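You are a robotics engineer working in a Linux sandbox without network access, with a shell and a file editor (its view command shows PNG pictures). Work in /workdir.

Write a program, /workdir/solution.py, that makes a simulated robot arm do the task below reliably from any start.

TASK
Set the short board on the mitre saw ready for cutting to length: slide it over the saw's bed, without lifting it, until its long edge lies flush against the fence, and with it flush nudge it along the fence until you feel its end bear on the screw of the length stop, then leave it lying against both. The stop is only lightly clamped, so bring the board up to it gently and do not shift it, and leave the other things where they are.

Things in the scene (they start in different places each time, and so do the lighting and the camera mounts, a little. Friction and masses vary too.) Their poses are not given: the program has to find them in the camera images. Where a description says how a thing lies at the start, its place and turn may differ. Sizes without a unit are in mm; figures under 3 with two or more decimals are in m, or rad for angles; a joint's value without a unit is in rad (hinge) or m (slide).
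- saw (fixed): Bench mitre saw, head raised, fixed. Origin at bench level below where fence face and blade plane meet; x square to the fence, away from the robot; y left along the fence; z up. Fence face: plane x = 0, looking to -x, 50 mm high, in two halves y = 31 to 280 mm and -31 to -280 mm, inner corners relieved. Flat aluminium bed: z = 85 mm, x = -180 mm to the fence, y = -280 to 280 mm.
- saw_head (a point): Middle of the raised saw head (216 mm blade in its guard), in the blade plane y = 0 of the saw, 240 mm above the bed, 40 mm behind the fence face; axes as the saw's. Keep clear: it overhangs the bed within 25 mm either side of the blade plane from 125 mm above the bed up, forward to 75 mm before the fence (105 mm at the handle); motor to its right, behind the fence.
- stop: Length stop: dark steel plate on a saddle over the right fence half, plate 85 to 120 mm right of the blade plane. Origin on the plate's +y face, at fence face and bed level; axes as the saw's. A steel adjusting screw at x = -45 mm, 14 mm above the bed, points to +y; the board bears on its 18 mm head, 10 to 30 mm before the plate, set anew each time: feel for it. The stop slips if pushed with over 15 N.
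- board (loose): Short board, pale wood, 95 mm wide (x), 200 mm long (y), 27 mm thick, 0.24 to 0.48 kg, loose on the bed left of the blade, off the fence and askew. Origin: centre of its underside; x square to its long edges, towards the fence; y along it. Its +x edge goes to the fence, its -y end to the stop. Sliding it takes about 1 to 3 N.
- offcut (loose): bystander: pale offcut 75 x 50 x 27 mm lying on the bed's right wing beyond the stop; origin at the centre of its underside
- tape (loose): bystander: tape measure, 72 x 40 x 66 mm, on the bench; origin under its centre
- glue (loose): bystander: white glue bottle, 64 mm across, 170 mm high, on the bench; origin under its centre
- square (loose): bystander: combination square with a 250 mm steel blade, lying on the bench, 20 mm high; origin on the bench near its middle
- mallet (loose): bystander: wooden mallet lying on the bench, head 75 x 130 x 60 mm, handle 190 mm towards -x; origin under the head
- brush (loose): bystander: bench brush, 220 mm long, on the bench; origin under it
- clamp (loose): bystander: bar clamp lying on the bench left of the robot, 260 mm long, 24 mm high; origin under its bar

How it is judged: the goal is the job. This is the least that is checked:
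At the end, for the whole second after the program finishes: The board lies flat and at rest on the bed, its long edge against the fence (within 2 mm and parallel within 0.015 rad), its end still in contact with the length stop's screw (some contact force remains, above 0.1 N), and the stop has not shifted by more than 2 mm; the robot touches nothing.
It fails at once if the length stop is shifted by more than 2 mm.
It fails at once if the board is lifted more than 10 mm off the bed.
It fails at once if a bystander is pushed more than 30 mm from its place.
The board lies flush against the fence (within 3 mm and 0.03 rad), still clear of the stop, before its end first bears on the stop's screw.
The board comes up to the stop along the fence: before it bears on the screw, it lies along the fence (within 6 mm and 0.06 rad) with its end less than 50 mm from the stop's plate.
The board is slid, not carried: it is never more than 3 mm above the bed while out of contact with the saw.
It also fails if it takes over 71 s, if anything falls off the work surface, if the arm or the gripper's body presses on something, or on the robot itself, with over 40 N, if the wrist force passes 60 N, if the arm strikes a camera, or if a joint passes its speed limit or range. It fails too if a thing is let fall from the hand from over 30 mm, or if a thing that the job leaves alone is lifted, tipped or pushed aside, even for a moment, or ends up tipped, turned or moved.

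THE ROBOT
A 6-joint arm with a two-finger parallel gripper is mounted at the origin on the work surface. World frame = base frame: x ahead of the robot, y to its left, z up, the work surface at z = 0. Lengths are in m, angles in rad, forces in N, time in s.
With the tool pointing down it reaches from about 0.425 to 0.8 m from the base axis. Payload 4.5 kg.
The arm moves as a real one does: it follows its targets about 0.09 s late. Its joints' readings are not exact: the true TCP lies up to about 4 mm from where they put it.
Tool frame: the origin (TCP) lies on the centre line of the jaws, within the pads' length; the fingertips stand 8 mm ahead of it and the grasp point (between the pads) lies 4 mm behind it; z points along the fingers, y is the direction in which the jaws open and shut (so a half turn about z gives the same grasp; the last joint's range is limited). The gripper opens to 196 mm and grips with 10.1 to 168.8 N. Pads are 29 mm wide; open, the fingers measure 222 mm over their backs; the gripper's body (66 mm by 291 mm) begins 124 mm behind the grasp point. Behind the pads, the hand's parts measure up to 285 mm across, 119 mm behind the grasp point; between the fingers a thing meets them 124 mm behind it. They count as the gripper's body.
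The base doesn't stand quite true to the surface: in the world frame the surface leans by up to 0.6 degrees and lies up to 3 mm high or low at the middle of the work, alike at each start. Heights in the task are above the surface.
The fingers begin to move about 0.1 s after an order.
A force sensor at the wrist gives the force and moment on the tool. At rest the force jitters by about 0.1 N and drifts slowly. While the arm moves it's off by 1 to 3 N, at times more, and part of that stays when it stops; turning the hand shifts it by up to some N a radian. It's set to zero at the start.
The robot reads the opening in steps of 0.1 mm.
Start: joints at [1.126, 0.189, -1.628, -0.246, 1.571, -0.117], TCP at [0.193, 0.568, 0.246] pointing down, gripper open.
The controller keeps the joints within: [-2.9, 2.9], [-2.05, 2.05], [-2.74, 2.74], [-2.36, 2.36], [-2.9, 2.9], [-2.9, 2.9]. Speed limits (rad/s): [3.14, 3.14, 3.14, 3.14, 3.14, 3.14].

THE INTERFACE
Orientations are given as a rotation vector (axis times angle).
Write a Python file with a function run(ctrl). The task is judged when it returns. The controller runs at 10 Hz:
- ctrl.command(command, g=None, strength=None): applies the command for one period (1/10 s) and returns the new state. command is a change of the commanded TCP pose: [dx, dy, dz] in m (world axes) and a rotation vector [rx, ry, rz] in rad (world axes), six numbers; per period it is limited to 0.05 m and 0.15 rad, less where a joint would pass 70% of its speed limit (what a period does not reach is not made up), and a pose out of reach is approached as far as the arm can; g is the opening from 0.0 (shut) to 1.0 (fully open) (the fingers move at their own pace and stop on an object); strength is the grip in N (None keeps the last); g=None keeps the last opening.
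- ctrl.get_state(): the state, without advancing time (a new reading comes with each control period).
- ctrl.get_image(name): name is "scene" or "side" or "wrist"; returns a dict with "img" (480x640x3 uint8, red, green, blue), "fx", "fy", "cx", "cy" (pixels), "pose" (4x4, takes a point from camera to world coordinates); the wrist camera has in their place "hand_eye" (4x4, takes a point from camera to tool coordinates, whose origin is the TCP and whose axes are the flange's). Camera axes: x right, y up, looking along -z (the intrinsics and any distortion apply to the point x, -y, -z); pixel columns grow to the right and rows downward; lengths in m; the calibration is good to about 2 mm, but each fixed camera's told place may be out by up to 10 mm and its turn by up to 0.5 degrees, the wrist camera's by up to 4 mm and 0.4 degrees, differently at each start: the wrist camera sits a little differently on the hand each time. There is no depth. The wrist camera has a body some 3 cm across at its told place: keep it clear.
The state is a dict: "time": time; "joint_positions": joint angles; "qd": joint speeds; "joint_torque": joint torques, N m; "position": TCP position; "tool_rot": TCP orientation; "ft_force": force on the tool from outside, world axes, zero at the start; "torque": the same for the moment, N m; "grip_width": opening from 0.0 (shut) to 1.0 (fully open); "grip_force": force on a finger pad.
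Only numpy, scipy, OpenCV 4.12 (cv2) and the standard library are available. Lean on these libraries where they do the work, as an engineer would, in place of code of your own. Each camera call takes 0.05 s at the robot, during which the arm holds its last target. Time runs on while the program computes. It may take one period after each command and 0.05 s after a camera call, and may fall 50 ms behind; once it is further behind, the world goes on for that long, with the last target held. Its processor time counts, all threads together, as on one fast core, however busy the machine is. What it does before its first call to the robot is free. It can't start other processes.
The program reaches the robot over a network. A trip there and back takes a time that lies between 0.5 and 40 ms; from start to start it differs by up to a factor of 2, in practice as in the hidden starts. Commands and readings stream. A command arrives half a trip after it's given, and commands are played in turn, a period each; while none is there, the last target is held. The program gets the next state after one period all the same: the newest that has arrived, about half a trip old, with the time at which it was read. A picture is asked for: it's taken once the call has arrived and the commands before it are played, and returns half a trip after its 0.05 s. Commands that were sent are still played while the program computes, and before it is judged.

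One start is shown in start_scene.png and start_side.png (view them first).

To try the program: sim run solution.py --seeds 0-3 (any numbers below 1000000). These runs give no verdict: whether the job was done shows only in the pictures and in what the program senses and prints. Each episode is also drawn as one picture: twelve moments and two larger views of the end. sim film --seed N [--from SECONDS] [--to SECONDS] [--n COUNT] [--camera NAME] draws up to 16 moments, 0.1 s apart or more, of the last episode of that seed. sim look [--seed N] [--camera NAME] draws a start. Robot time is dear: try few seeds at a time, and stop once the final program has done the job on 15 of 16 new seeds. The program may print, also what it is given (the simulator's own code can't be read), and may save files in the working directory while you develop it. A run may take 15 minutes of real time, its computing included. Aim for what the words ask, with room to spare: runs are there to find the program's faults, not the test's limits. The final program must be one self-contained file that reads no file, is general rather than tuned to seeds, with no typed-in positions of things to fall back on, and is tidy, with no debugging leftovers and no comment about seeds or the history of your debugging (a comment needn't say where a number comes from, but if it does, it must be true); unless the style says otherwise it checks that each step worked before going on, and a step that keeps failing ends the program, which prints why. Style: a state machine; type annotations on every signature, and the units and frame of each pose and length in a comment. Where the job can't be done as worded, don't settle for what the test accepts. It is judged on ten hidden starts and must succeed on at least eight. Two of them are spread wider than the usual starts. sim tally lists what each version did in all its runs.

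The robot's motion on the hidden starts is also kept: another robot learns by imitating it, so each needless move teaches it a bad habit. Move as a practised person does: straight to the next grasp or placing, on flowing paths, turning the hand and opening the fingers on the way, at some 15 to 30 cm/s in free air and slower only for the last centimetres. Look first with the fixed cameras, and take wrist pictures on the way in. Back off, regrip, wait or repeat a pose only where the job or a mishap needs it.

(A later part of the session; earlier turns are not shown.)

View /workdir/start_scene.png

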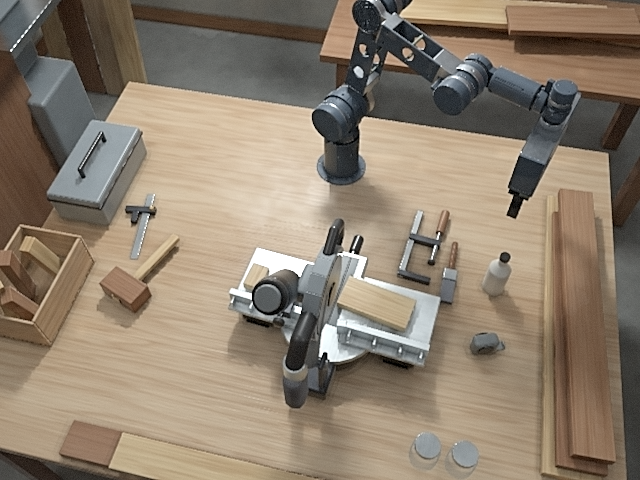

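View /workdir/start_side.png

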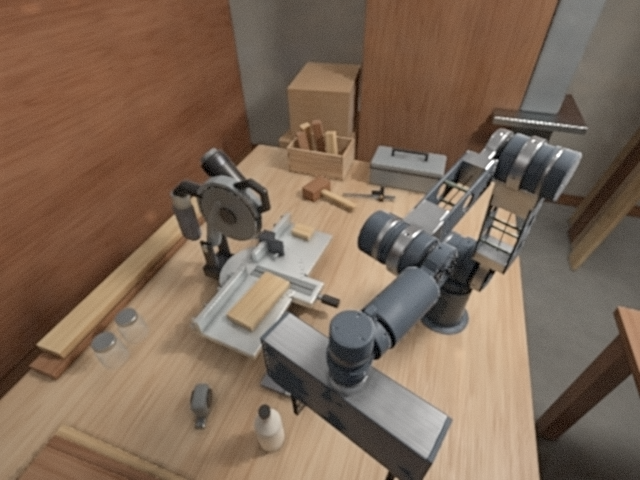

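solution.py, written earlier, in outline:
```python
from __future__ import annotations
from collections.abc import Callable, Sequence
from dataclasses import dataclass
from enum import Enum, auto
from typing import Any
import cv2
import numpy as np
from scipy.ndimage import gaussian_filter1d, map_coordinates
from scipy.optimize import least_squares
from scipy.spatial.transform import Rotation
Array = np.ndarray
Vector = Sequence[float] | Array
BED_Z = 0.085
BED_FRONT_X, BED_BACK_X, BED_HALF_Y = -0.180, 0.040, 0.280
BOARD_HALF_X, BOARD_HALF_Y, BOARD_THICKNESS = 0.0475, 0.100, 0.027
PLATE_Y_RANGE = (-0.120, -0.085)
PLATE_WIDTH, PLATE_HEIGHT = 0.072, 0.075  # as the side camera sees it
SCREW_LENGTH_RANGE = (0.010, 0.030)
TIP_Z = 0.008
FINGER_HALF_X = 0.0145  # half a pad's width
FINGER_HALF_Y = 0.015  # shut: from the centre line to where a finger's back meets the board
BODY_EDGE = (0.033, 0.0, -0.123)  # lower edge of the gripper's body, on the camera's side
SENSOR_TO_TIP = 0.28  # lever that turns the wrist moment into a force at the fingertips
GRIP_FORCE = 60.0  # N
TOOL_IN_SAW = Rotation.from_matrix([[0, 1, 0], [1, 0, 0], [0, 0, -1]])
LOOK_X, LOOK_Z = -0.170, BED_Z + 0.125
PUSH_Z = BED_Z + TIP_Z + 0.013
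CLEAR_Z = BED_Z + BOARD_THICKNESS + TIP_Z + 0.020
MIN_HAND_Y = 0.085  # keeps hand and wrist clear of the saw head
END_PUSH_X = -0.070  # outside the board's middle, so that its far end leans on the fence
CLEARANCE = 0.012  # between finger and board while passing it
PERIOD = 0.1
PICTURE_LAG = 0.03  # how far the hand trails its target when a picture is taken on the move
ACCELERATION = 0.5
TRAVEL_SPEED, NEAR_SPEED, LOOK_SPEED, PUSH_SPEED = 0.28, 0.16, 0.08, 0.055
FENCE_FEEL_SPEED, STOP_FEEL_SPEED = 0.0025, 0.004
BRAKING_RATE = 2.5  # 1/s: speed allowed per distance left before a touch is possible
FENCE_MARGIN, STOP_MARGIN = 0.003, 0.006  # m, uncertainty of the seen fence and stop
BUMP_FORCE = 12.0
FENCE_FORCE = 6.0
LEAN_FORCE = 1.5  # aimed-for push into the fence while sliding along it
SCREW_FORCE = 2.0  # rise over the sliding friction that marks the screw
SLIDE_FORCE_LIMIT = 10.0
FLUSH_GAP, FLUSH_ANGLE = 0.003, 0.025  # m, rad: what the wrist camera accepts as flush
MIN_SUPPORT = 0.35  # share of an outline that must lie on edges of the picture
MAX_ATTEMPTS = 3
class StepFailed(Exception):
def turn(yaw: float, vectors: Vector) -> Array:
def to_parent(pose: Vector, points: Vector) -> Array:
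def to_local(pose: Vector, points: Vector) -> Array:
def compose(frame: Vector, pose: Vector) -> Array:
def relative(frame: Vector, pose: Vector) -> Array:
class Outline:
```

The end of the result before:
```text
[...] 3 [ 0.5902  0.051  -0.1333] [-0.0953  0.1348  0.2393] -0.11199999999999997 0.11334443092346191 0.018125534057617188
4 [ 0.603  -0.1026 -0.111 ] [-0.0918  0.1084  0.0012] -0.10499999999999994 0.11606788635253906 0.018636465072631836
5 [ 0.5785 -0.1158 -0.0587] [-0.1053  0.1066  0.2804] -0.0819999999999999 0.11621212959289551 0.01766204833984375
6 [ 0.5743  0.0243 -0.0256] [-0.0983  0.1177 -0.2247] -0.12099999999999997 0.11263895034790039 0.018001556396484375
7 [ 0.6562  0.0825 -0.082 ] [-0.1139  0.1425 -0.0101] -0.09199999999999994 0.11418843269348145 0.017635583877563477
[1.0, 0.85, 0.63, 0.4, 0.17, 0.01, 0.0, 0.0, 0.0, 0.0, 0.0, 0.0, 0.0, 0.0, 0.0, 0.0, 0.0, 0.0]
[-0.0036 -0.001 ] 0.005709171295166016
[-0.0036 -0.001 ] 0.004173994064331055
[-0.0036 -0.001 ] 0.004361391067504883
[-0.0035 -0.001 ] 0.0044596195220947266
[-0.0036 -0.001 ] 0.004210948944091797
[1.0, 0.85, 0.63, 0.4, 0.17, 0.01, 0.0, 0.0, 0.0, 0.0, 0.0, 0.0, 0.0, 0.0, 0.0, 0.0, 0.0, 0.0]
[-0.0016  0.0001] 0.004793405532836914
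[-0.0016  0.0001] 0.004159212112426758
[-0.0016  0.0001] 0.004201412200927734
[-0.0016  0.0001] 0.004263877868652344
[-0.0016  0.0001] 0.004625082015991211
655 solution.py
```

```bash
cd /workdir; cat > wrap.txt <<'E'

import pickle
np.set_printoptions(precision=4,suppress=True,linewidth=170)
class Rec:
    def __init__(s,c): s.c=c;s.log=[];s.ims=[];s.job=None;s.name=''
    def get_state(s): return s.c.get_state()
    def get_image(s,n):
        p=s.c.get_image(n);s.ims.append((n,s.name,p,s.job.hand.tool_pose(),s.c.get_state()));return p
    def command(s,c,**k):
        st=s.c.command(c,**k);h=s.job.hand
        m=turn(-h.saw[2],st['torque']-h.moment_bias)
        s.log.append((s.name,st['time'],to_local(h.saw,h.world_target+c[:3]),to_local(h.saw,st['position']),np.array([m[1],-m[0]])/.28,turn(-h.saw[2],st['ft_force']),st['joint_positions']));return st
def run(ctrl):
    r=Rec(ctrl);j=Job(r);r.job=j;info={}
    for n in 'look approach reach_edge push_to_fence check_flush reach_end slide_to_stop withdraw recover'.split():
        def w(f=getattr(j,n),n=n):
            r.name=n;k=len(r.log)
            FAULT(j,n)
            o=f();h=j.hand;L=r.log[k:];info[n]=(h.saw.copy(),j.board.copy(),j.plate_y)
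            t=f"{n} t={h.state['time']:.1f} "
            if n in('look','approach'): print(t,'saw',h.saw,'board',j.board,'plate',round(j.plate_y,4),'he',(j.hand_eye[:2,3]-[.0751,-.0063]) if n!='look' else '')
            if n=='push_to_fence': print(t,'gap mm %.1f'%(1e3*j.fence_gap(L[-2][3][0])),'push',np.array([l[4][0] for l in L[-6:]]).round(1))
            if n in('check_flush','withdraw','recover'): print(t,j.board)
            if n=='slide_to_stop': print(t,'screw mm %.1f'%(1e3*j.plate_gap(h.position[1])),'board y %.4f'%j.board[1],'phi %.2f'%(h.state['joint_positions'][0]-h.saw[2]),'along',np.array([-l[4][1] for l in L[-7:]]).round(1),'lean',np.array([l[4][0] for l in L[-7:]]).round(1))
            return o
        setattr(j,n,w)
    j.run()
    print('saved %.4f'%info['look'][0][0])
    pickle.dump((r.log,r.ims,info,j.hand_eye),open('data/r_%.4f.pkl'%info['look'][0][0],'wb'))
def FAULT(j,n): pass
E
cat solution.py wrap.txt > dev.py; sim run dev.py --seeds 0-3
```

```text
seed 0: ran (17.51 s, 0.12 s of it while the program computed)
  peaks (forces smoothed over 0.04 s; joint_speed as a share of its limit): {'wrist_N': 11.3, 'joint_speed': 0.22}
  printed:
    look t=0.0  saw [ 0.5903  0.051  -0.1333] board [-0.0953  0.135   0.2397] plate 0.0 he 
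    approach t=2.4  saw [ 0.6032  0.0333 -0.1489] board [-0.0973  0.1394  0.2397] plate -0.106 he [ 0.0023 -0.0009]
    push_to_fence t=7.7  gap mm -2.8 push [1.1 1.1 1.2 1.5 6.7 7.7]
    check_flush t=7.7  [-0.0472  0.1316  0.0017]
    slide_to_stop t=14.5  screw mm 26.6 board y 0.0206 phi 0.33 along [0.9 0.9 0.9 1.  2.  3.1 4.4] lean [1.  0.9 0.9 1.  0.9 0.4 0.6]
    withdraw t=16.1  [-0.0472  0.0198  0.0031]
    The board lies against the fence and the stop.
    saved 0.5903
seed 1: ran (19.47 s, 0.17 s of it while the program computed)
  peaks (forces smoothed over 0.04 s; joint_speed as a share of its limit): {'wrist_N': 13.58, 'joint_speed': 0.29}
  printed:
    look t=0.0  saw [0.5809 0.1104 0.1366] board [-0.0919  0.1223 -0.2722] plate 0.0 he 
    approach t=2.2  saw [0.5693 0.0957 0.1147] board [-0.0936  0.1263 -0.2661] plate -0.087 he [0.0015 0.0028]
    push_to_fence t=7.0  gap mm -1.3 push [0.7 0.7 0.7 1.8 7.4 8.7]
    check_flush t=7.0  [-0.0483  0.1428 -0.0026]
    slide_to_stop t=16.5  screw mm 15.9 board y 0.0290 phi 0.20 along [0.7 0.7 0.7 0.8 0.7 3.6 4.7] lean [0.8 0.8 0.7 0.8 0.8 0.4 0.6]
    withdraw t=18.1  [-0.0483  0.0279 -0.0024]
    The board lies against the fence and the stop.
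    saved 0.5809
seed 2: ran (17.47 s, 0.17 s of it while the program computed)
  peaks (forces smoothed over 0.04 s; joint_speed as a share of its limit): {'wrist_N': 15.61, 'joint_speed': 0.22}
  printed:
    look t=0.0  saw [ 0.6646 -0.0727 -0.1121] board [-0.1121  0.1057  0.0814] plate 0.0 he 
    approach t=2.9  saw [ 0.6583 -0.097  -0.1306] board [-0.1086  0.1096  0.0892] plate -0.1 he [ 0.0022 -0.0008]
    push_to_fence t=7.7  gap mm -0.4 push [ 0.9  0.9  1.5  4.8  9.7 10. ]
    check_flush t=7.7  [-0.05    0.1082 -0.0036]
    slide_to_stop t=14.5  screw mm 24.8 board y 0.0248 phi 0.10 along [1.  1.1 1.  1.  1.  3.6 4.7] lean [1.2 1.2 1.2 1.  1.  0.4 0.5]
    withdraw t=16.1  [-0.05    0.0239 -0.0044]
    The board lies against the fence and the stop.
    saved 0.6646
seed 3: ran (28.12 s, 0.17 s of it while the program computed)
  peaks (forces smoothed over 0.04 s; joint_speed as a share of its limit): {'wrist_N': 17.13, 'joint_speed': 0.27}
  printed:
    look t=0.0  saw [0.5979 0.0039 0.0289] board [-0.1049  0.1149 -0.2197] plate 0.0 he 
    approach t=2.5  saw [ 0.5867 -0.0018  0.0113] board [-0.1017  0.1142 -0.2194] plate -0.085 he [0.0002 0.0002]
    push_to_fence t=7.6  gap mm -1.8 push [ 0.9  0.9  0.9  1.1  7.5 10.3]
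    check_flush t=7.6  [-0.0481  0.1282  0.006 ]
    slide_to_stop t=15.6  screw mm 21.0 board y 0.0360 phi 0.13 along [0.9 0.9 0.8 0.9 2.7 4.6 5.8] lean [1.  1.1 0.9 1.  1.2 0.6 0.8]
    WITHDRAW failed: the board is not flush: 3.1 mm, 0.025 rad
    recover t=18.2  [-0.05    0.0341 -0.0076]
    push_to_fence t=22.3  gap mm -2.0 push [-0.  -0.   0.1  2.9  9.1 12.1]
    check_flush t=22.3  [-0.0481  0.0364  0.009 ]
    slide_to_stop t=25.1  screw mm 21.0 board y 0.0360 phi 0.14 along [-0.2 -0.2 -0.2 -0.3  0.5  1.9  3.6] lean [-0.2 -0.2 -0.2 -0.2 -0.2 -0.1  0.1]
    withdraw t=26.7  [-0.0481  0.0357  0.022 ]
    The board lies against the fence and the stop.
    saved 0.5979
seed 0 drawn, picture: /workdir/pics/film_15_0.png
seed 1 drawn, picture: /workdir/pics/film_15_1.png
seed 2 drawn, picture: /workdir/pics/film_15_2.png
seed 3 drawn, picture: /workdir/pics/film_15_3.png
4 run
```

```bash
cd /workdir; cat > an.py <<'E'
import pickle,sys,glob
from solution import *
np.set_printoptions(precision=4,suppress=True,linewidth=170)
o=[]
for key in sys.argv[1:]:
    log,ims,info,he=pickle.load(open(f'data/r_{key}.pkl','rb'));saw=info['approach'][0];row=[]
    print(key)
    for n,name,p,T,st in ims:
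        if n!='wrist': continue
        v=WristView(p,T,he);im=p['img'][...,::-1].copy()
        try: s=relative(saw,v.fit(v.in_sight(bed_outline(1),saw),saw,.02,.0015,'bed'))
        except StepFailed as e: s=e
        dr=(Rotation.from_rotvec(st['tool_rot'])*Rotation.from_matrix(T[:3,:3]).inv()).as_rotvec()
        print(' ',name,s,'state-assumed',turn(-saw[2],st['position']-T[:3,3]),dr,round(st['time'],3))
        b=compose(saw,info[name][1])
        for ol,c in ((v.in_sight(bed_outline(1),saw).at(saw),(0,0,255)),(v.board_in_sight(b).at(b),(255,0,0))):
            for r,cc in zip(*v.project(ol.points)): cv2.circle(im,(int(round(cc)),int(round(r))),1,c,-1)
        row.append(im[:330])
    o.append(np.hstack(row[:2]+row[-1:]))
cv2.imwrite('data/r.png',np.vstack(o))
E
python3 an.py 0.5903 0.5809 0.6646 0.5979; python3 -c "
import pickle,numpy as np
np.set_printoptions(precision=1,suppress=True,linewidth=170)
log=pickle.load(open('data/r_0.5903.pkl','rb'))[0]
p=None
for l in log: print(l[0][:10],'%.2f'%l[1],l[2]*1e3,l[3]*1e3,l[4],'v=%.0f'%(0 if p is None else np.linalg.norm(l[3]-p[3])/(l[1]-p[1])*1e3));p=l
"
```

View /workdir/data/r.png

```text
0.5903
  approach [-0.0001 -0.     -0.0004] state-assumed [-0.0001 -0.0008 -0.0003] [ 0.      0.0003 -0.0004] 2.442
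  check_flush [0.0017 0.0046 0.0013] state-assumed [ 0.0002 -0.0004 -0.0002] [-0.0002  0.0012  0.0001] 7.825
  withdraw [-0.      0.0035  0.0009] state-assumed [0.0004 0.0002 0.0009] [ 0.0009 -0.0013  0.0001] 16.2
0.5809
  approach [-0.0002 -0.     -0.0005] state-assumed [ 0.0001 -0.0003  0.0003] [-0.0001  0.0001 -0.0013] 2.242
  check_flush [0.0014 0.     0.0035] state-assumed [ 0.0001 -0.0001 -0.    ] [0.0005 0.0013 0.    ] 7.075
  withdraw [-0.0006  0.0039  0.0002] state-assumed [0.0001 0.     0.0005] [ 0.0006 -0.0003  0.    ] 18.158
0.6646
  approach [0.0001 0.     0.0002] state-assumed [-0.0002 -0.0009 -0.0007] [ 0.0003  0.0014 -0.0004] 2.95
  check_flush [0.0011 0.     0.0015] state-assumed [ 0.0002 -0.     -0.    ] [ 0.0008  0.0011 -0.0001] 7.783
  withdraw [-0.0008  0.0029 -0.0013] state-assumed [0.0002 0.0004 0.0011] [ 0.0007 -0.0013  0.0001] 16.167
0.5979
  approach [-0.     -0.     -0.0001] state-assumed [ 0.     -0.0004  0.0003] [-0.0001  0.     -0.0009] 2.575
  check_flush [-0.0008  0.     -0.0073] state-assumed [0.0002 0.0002 0.    ] [0.0011 0.0011 0.    ] 7.725
  withdraw [-0.0007  0.004  -0.0002] state-assumed [0.0002 0.     0.0005] [ 0.0006 -0.0005  0.    ] 17.317
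  recover [-0.0018  0.     -0.0109] state-assumed [ 0.     -0.      0.0005] [ 0.0011 -0.0003 -0.0003] 18.317
  check_flush [-0.0006 -0.     -0.0092] state-assumed [0.0001 0.0001 0.    ] [ 0.0008  0.0013 -0.0001] 22.417
  withdraw [-0.0012  0.0037 -0.0022] state-assumed [0.0002 0.0002 0.0005] [ 0.0007 -0.0006  0.0001] 26.808
approach 0.36 [-460.5  458.   246. ] [-462.2  459.6  246.1] [ 0.2 -0.2] v=0
approach 0.46 [-455.2  453.1  245.7] [-460.3  457.9  246.1] [ 0.4 -0.3] v=26
approach 0.56 [-446.2  445.1  245.2] [-454.9  452.9  245.8] [ 0.4 -0.4] v=73
approach 0.66 [-433.7  433.7  244.6] [-445.7  444.8  245.4] [ 0.4 -0.4] v=123
approach 0.76 [-417.7  419.2  243.7] [-433.1  433.4  244.8] [ 0.4 -0.4] v=170
approach 0.86 [-398.2  401.5  242.6] [-417.   418.9  244. ] [ 0.4 -0.3] v=217
approach 0.96 [-377.8  383.1  241.5] [-397.8  401.6  243. ] [ 0.1 -0.2] v=258
approach 1.06 [-357.4  364.6  240.3] [-377.5  383.3  241.9] [ 0.1 -0. ] v=273
approach 1.16 [-337.   346.2  239.2] [-357.1  364.8  240.8] [0. 0.] v=276
approach 1.26 [-316.7  327.8  238.1] [-336.7  346.4  239.7] [ 0. -0.] v=276
approach 1.36 [-296.3  309.3  237. ] [-316.4  327.9  238.6] [ 0.1 -0. ] v=274
approach 1.46 [-275.9  290.9  235.8] [-296.   309.5  237.4] [0.1 0. ] v=275
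approach 1.56 [-255.5  272.4  234.7] [-275.7  291.   236.3] [ 0.1 -0. ] v=275
approach 1.66 [-235.2  254.   233.6] [-255.3  272.6  235.2] [ 0.1 -0.1] v=275
approach 1.76 [-214.8  235.6  232.5] [-235.   254.1  234. ] [-0.  -0.1] v=275
approach 1.86 [-196.5  218.6  231.2] [-214.9  235.9  233.8] [-0.1  0.2] v=271
approach 1.96 [-182.8  203.6  229. ] [-196.9  218.9  232.6] [-0.3  0.2] v=247
approach 2.06 [-174.   190.8  225.7] [-183.2  203.9  230.5] [-0.4  0.3] v=205
approach 2.16 [-170.2  179.9  221.3] [-174.3  190.9  226.9] [-0.5  0.1] v=161
approach 2.26 [-170.   168.9  215.1] [-170.4  179.6  221.6] [-0.3  0. ] v=131
approach 2.36 [-170.  160.  210.] [-169.9  168.9  215.5] [0.1 0.2] v=123
reach_edge 2.54 [-186.3  168.3  198.6] [-187.5  172.4  209.2] [ 0.3 -0.3] v=104
reach_edge 2.64 [-184.2  162.5  184.4] [-185.5  168.7  200.2] [ 0.  -0.1] v=100
reach_edge 2.74 [-182.2  156.6  170.1] [-183.9  162.9  186. ] [0. 0.] v=154
reach_edge 2.84 [-180.3  151.1  155.6] [-182.   157.2  171.5] [0.  0.1] v=157
reach_edge 2.94 [-178.9  147.1  142.1] [-180.1  151.8  157.2] [-0.   0.2] v=154
reach_edge 3.04 [-178.1  144.9  130.3] [-178.8  147.7  143.7] [-0.1  0.2] v=142
reach_edge 3.14 [-177.9  144.4  119. ] [-177.9  145.5  131.7] [-0.1  0.3] v=122
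reach_edge 3.24 [-177.3  144.4  109.9] [-177.6  144.8  120.6] [0.1 0.1] v=111
reach_edge 3.34 [-174.5  144.4  106.2] [-177.   144.6  111.8] [0.3 0.1] v=89
reach_edge 3.44 [-168.9  144.4  106. ] [-174.5  144.5  107.3] [0.4 0.1] v=51
push_to_fe 3.54 [-163.4  144.4  106. ] [-169.3  144.5  106.4] [ 0.  -0.1] v=52
push_to_fe 3.64 [-157.9  144.4  106. ] [-163.1  144.8  106.9] [-0.1 -0. ] v=63
push_to_fe 3.74 [-152.4  144.4  106. ] [-157.7  144.7  106.6] [ 0.9 -0.2] v=53
push_to_fe 3.84 [-146.9  144.4  106. ] [-152.3  144.7  106.6] [ 0.8 -0.2] v=55
push_to_fe 3.94 [-141.4  144.4  106. ] [-146.8  144.7  106.5] [ 0.9 -0.2] v=55
push_to_fe 4.04 [-135.9  144.4  106. ] [-141.3  144.7  106.4] [ 0.9 -0.2] v=55
push_to_fe 4.14 [-130.4  144.4  106. ] [-135.9  144.7  106.4] [ 0.8 -0.3] v=55
push_to_fe 4.24 [-125.8  144.4  106. ] [-130.5  144.7  106.4] [ 0.6 -0.2] v=54
push_to_fe 4.34 [-122.4  144.4  106. ] [-125.9  144.6  106.4] [ 0.7 -0.2] v=46
push_to_fe 4.44 [-119.8  144.4  106. ] [-122.4  144.6  106.4] [ 0.8 -0.5] v=34
push_to_fe 4.54 [-117.8  144.4  106. ] [-119.8  144.7  106.4] [ 0.9 -0.4] v=26
push_to_fe 4.64 [-116.4  144.4  106. ] [-117.9  144.7  106.4] [ 0.9 -0.5] v=19
push_to_fe 4.74 [-115.3  144.4  106. ] [-116.4  144.7  106.4] [ 1.  -0.5] v=15
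push_to_fe 4.84 [-114.5  144.4  106. ] [-115.4  144.6  106.3] [ 1.  -0.5] v=11
push_to_fe 4.94 [-113.8  144.4  106. ] [-114.5  144.6  106.3] [ 1.  -0.5] v=8
push_to_fe 5.04 [-113.4  144.4  106. ] [-113.9  144.7  106.4] [ 1.  -0.5] v=6
push_to_fe 5.14 [-113.   144.4  106. ] [-113.4  144.6  106.4] [ 1.  -0.5] v=5
push_to_fe 5.24 [-112.8  144.4  106. ] [-113.1  144.6  106.3] [ 0.9 -0.6] v=3
push_to_fe 5.34 [-112.5  144.4  106. ] [-112.8  144.6  106.4] [ 1.  -0.6] v=3
push_to_fe 5.44 [-112.3  144.4  106. ] [-112.5  144.6  106.3] [ 1.  -0.6] v=3
push_to_fe 5.54 [-112.   144.4  106. ] [-112.3  144.6  106.4] [ 1.  -0.6] v=3
push_to_fe 5.64 [-111.8  144.4  106. ] [-112.   144.6  106.3] [ 1.1 -0.6] v=2
push_to_fe 5.74 [-111.5  144.4  106. ] [-111.7  144.5  106.4] [ 1.  -0.6] v=3
push_to_fe 5.84 [-111.3  144.4  106. ] [-111.5  144.6  106.4] [ 1.  -0.5] v=2
push_to_fe 5.94 [-111.   144.4  106. ] [-111.2  144.5  106.4] [ 1.  -0.5] v=3
push_to_fe 6.04 [-110.8  144.4  106. ] [-111.   144.5  106.3] [ 1.1 -0.6] v=2
push_to_fe 6.14 [-110.5  144.4  106. ] [-110.8  144.5  106.3] [ 1.  -0.6] v=3
push_to_fe 6.24 [-110.3  144.4  106. ] [-110.5  144.6  106.4] [ 1.  -0.6] v=3
push_to_fe 6.34 [-110.   144.4  106. ] [-110.2  144.6  106.4] [ 1.  -0.6] v=3
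push_to_fe 6.44 [-109.8  144.4  106. ] [-110.   144.5  106.3] [ 1.  -0.6] v=2
push_to_fe 6.54 [-109.5  144.4  106. ] [-109.8  144.6  106.4] [ 1.  -0.6] v=3
push_to_fe 6.64 [-109.3  144.4  106. ] [-109.5  144.6  106.4] [ 1.1 -0.6] v=3
push_to_fe 6.74 [-109.   144.4  106. ] [-109.3  144.6  106.4] [ 1.  -0.6] v=3
push_to_fe 6.84 [-108.8  144.4  106. ] [-109.   144.6  106.4] [ 1.1 -0.7] v=3
push_to_fe 6.94 [-108.5  144.4  106. ] [-108.8  144.6  106.3] [ 1.1 -0.7] v=2
push_to_fe 7.04 [-108.3  144.4  106. ] [-108.5  144.6  106.4] [ 1.1 -0.6] v=3
push_to_fe 7.14 [-108.   144.4  106. ] [-108.2  144.6  106.4] [ 1.1 -0.7] v=2
push_to_fe 7.24 [-107.8  144.4  106. ] [-108.   144.5  106.3] [ 1.1 -0.6] v=2
push_to_fe 7.34 [-107.5  144.4  106. ] [-107.8  144.5  106.3] [ 1.1 -0.6] v=3
push_to_fe 7.44 [-107.3  144.4  106. ] [-107.5  144.5  106.3] [ 1.2 -0.6] v=2
push_to_fe 7.54 [-107.   144.4  106. ] [-107.3  144.6  106.3] [ 1.5 -0.7] v=2
push_to_fe 7.64 [-106.8  144.4  106. ] [-107.2  144.5  106.3] [6.7 0.6] v=1
push_to_fe 7.74 [-108.8  144.4  106. ] [-107.2  144.6  106.3] [7.7 0.9] v=0
reach_end 7.92 [-111.7  147.8  106. ] [-108.8  144.2  105.7] [-0.4  0.3] v=9
reach_end 8.03 [-117.4  154.6  106. ] [-111.7  147.7  105.9] [-0.4  0.3] v=45
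reach_end 8.12 [-121.2  164.9  106. ] [-116.8  154.7  106. ] [-0.3  0. ] v=87
reach_end 8.22 [-122.   178.5  106. ] [-120.6  165.2  106.7] [0.3 0.3] v=112
reach_end 8.32 [-122.   194.4  106. ] [-121.6  178.9  107. ] [0.1 0.3] v=138
reach_end 8.43 [-122.   210.3  106. ] [-121.8  194.6  106.9] [-0. -0.] v=157
reach_end 8.53 [-122.   226.2  106. ] [-121.8  210.6  106.6] [-0. -0.] v=160
reach_end 8.62 [-122.   239.7  106. ] [-121.9  226.3  106.5] [-0.  -0.2] v=157
reach_end 8.72 [-120.6  248.7  106. ] [-121.8  239.6  106.5] [ 0.1 -0.5] v=133
reach_end 8.82 [-116.4  254.6  106. ] [-120.3  248.7  106.3] [ 0.3 -0.4] v=92
reach_end 8.93 [-109.2  257.7  106. ] [-116.1  254.5  106.4] [ 0.3 -0.3] v=72
reach_end 9.03 [-98.3 258.1 106. ] [-109.   258.   106.4] [ 0.5 -0.3] v=79
reach_end 9.12 [-84.2 258.1 106. ] [-98.1 258.8 106.4] [ 0.3 -0.1] v=109
reach_end 9.22 [-74.3 257.4 106. ] [-85.  258.7 106.4] [-0.4 -0.1] v=131
reach_end 9.32 [-70.2 254.6 106. ] [-75.3 257.7 106.4] [-0.7 -0.3] v=98
reach_end 9.43 [-70.  249.1 106. ] [-70.8 254.6 106.2] [-0.1 -0. ] v=54
slide_to_s 9.53 [-69.7 243.6 106. ] [-70.2 249.3 105.4] [-0.1 -0. ] v=54
slide_to_s 9.62 [-69.3 238.1 106. ] [-69.9 243.9 105.6] [ 0.3 -0.7] v=54
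slide_to_s 9.72 [-69.1 232.6 106. ] [-69.6 238.3 105.8] [ 0.5 -0.7] v=55
slide_to_s 9.82 [-68.8 227.1 106. ] [-69.3 232.8 106.1] [ 0.5 -0.8] v=55
slide_to_s 9.93 [-68.6 221.6 106. ] [-69.  227.3 106.2] [ 0.7 -0.8] v=55
slide_to_s 10.03 [-68.5 216.1 106. ] [-68.7 221.8 106.3] [ 0.8 -0.8] v=55
slide_to_s 10.12 [-68.3 210.6 106. ] [-68.5 216.3 106.3] [ 0.8 -0.9] v=55
slide_to_s 10.22 [-68.1 205.1 106. ] [-68.3 210.8 106.4] [ 0.8 -0.8] v=55
slide_to_s 10.32 [-68.  199.6 106. ] [-68.2 205.3 106.3] [ 0.9 -0.9] v=55
slide_to_s 10.43 [-67.8 194.1 106. ] [-68.  199.8 106.4] [ 0.9 -0.9] v=55
slide_to_s 10.53 [-67.7 188.6 106. ] [-67.9 194.3 106.4] [ 0.9 -0.9] v=55
slide_to_s 10.62 [-67.6 183.1 106. ] [-67.7 188.8 106.4] [ 0.9 -0.9] v=55
slide_to_s 10.72 [-67.4 177.6 106. ] [-67.6 183.3 106.4] [ 0.9 -0.9] v=55
slide_to_s 10.82 [-67.3 172.1 106. ] [-67.4 177.7 106.4] [ 0.9 -0.9] v=56
slide_to_s 10.93 [-67.2 166.6 106. ] [-67.3 172.2 106.4] [ 0.9 -1. ] v=55
slide_to_s 11.03 [-67.  161.1 106. ] [-67.2 166.7 106.4] [ 0.9 -0.9] v=55
slide_to_s 11.12 [-66.9 156.6 106. ] [-67.  161.2 106.3] [ 0.8 -0.7] v=54
slide_to_s 11.22 [-66.8 153.1 106. ] [-66.9 156.7 106.4] [ 0.9 -0.7] v=45
slide_to_s 11.32 [-66.8 150.6 106. ] [-66.8 153.3 106.3] [ 0.9 -0.8] v=35
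slide_to_s 11.43 [-66.7 148.7 106. ] [-66.7 150.7 106.4] [ 0.9 -0.8] v=26
slide_to_s 11.53 [-66.7 147.2 106. ] [-66.7 148.8 106.4] [ 0.9 -0.9] v=19
slide_to_s 11.62 [-66.7 146.1 106. ] [-66.6 147.4 106.4] [ 1.  -0.9] v=14
slide_to_s 11.72 [-66.6 145.3 106. ] [-66.6 146.3 106.3] [ 0.9 -0.9] v=11
slide_to_s 11.82 [-66.6 144.7 106. ] [-66.6 145.5 106.3] [ 1.  -0.9] v=8
slide_to_s 11.93 [-66.6 144.3 106. ] [-66.6 144.8 106.4] [ 0.9 -0.9] v=6
slide_to_s 12.03 [-66.6 143.9 106. ] [-66.6 144.4 106.4] [ 1.  -0.9] v=5
slide_to_s 12.12 [-66.6 143.5 106. ] [-66.6 144.  106.3] [ 1.  -0.9] v=4
slide_to_s 12.22 [-66.6 143.1 106. ] [-66.6 143.5 106.4] [ 0.9 -0.9] v=4
slide_to_s 12.32 [-66.6 142.7 106. ] [-66.6 143.2 106.3] [ 1.  -0.9] v=4
slide_to_s 12.43 [-66.6 142.3 106. ] [-66.5 142.7 106.4] [ 0.9 -0.9] v=4
slide_to_s 12.53 [-66.6 141.9 106. ] [-66.5 142.3 106.4] [ 1.  -0.9] v=4
slide_to_s 12.62 [-66.6 141.5 106. ] [-66.5 141.9 106.4] [ 0.9 -0.9] v=4
slide_to_s 12.72 [-66.6 141.1 106. ] [-66.5 141.5 106.4] [ 0.9 -0.9] v=4
slide_to_s 12.82 [-66.5 140.7 106. ] [-66.6 141.1 106.3] [ 0.8 -0.9] v=4
slide_to_s 12.93 [-66.5 140.3 106. ] [-66.5 140.7 106.4] [ 1.  -0.9] v=4
slide_to_s 13.03 [-66.5 139.9 106. ] [-66.5 140.3 106.4] [ 0.9 -0.9] v=4
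slide_to_s 13.12 [-66.5 139.5 106. ] [-66.5 140.  106.4] [ 1.  -0.9] v=4
slide_to_s 13.22 [-66.5 139.1 106. ] [-66.5 139.5 106.4] [ 0.8 -0.9] v=4
slide_to_s 13.32 [-66.5 138.7 106. ] [-66.5 139.1 106.4] [ 0.9 -0.9] v=4
slide_to_s 13.43 [-66.5 138.3 106. ] [-66.5 138.8 106.4] [ 1.  -0.9] v=4
slide_to_s 13.53 [-66.5 137.9 106. ] [-66.5 138.3 106.3] [ 1.  -0.9] v=4
slide_to_s 13.62 [-66.5 137.5 106. ] [-66.4 138.  106.4] [ 0.9 -0.9] v=4
slide_to_s 13.72 [-66.5 137.1 106. ] [-66.4 137.5 106.3] [ 1.  -0.9] v=4
slide_to_s 13.82 [-66.5 136.7 106. ] [-66.4 137.1 106.3] [ 0.9 -0.9] v=4
slide_to_s 13.93 [-66.4 136.3 106. ] [-66.4 136.7 106.4] [ 1.  -0.9] v=4
slide_to_s 14.03 [-66.4 135.9 106. ] [-66.4 136.3 106.3] [ 0.9 -0.9] v=4
slide_to_s 14.12 [-66.4 135.5 106. ] [-66.4 135.9 106.4] [ 0.9 -0.9] v=4
slide_to_s 14.22 [-66.4 135.1 106. ] [-66.4 135.5 106.3] [ 1. -1.] v=4
slide_to_s 14.32 [-66.4 134.7 106. ] [-66.4 135.2 106.4] [ 0.9 -2. ] v=4
slide_to_s 14.43 [-66.4 134.3 106. ] [-66.4 135.1 106.4] [ 0.4 -3.1] v=1
slide_to_s 14.53 [-66.4 134.3 106. ] [-66.6 135.1 106.4] [ 0.6 -4.4] v=1
withdraw 14.62 [-66.4 135.3 106. ] [-66.6 135.1 106.4] [ 0.6 -4.8] v=0
withdraw 14.72 [-66.4 137.3 106. ] [-66.5 135.1 106.5] [ 0.3 -1.3] v=1
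withdraw 14.82 [-66.4 141.3 106. ] [-65.7 136.6 107.2] [-0.1  0.2] v=18
withdraw 14.93 [-66.5 144.6 106.4] [-65.8 140.4 107.1] [ 0. -0.] v=38
withdraw 15.03 [-67.8 146.1 110.9] [-66.4 143.7 107.4] [-0.3 -0.3] v=34
withdraw 15.12 [-70.5 146.3 119.8] [-68.4 145.4 110.7] [-0.1 -0.1] v=42
withdraw 15.22 [-74.2 146.1 130.5] [-70.8 145.9 119.5] [-0.2 -0.1] v=92
withdraw 15.32 [-80.  145.5 141. ] [-74.3 146.  130.6] [-0.2 -0.1] v=117
withdraw 15.43 [-88.1 144.4 152.2] [-79.9 145.4 141.6] [-0.3 -0.1] v=123
withdraw 15.53 [-97.4 143.  163.2] [-87.3 144.6 153.4] [-0.3 -0. ] v=139
withdraw 15.62 [-107.4  141.4  174.1] [-96.5 143.2 164.4] [-0.1 -0. ] v=145
withdraw 15.72 [-117.3  139.8  185.1] [-106.4  141.7  175.4] [-0.1 -0.1] v=149
withdraw 15.82 [-127.   138.3  195.7] [-116.4  140.1  186.3] [0. 0.] v=148
withdraw 15.93 [-134.2  137.2  203.6] [-125.7  138.7  196.7] [ 0.2 -0. ] v=141
withdraw 16.02 [-138.5  136.5  208.4] [-132.9  137.6  204.7] [0.3 0. ] v=108
withdraw 16.12 [-140.   136.3  210. ] [-137.5  136.9  209.2] [0.4 0. ] v=65
```

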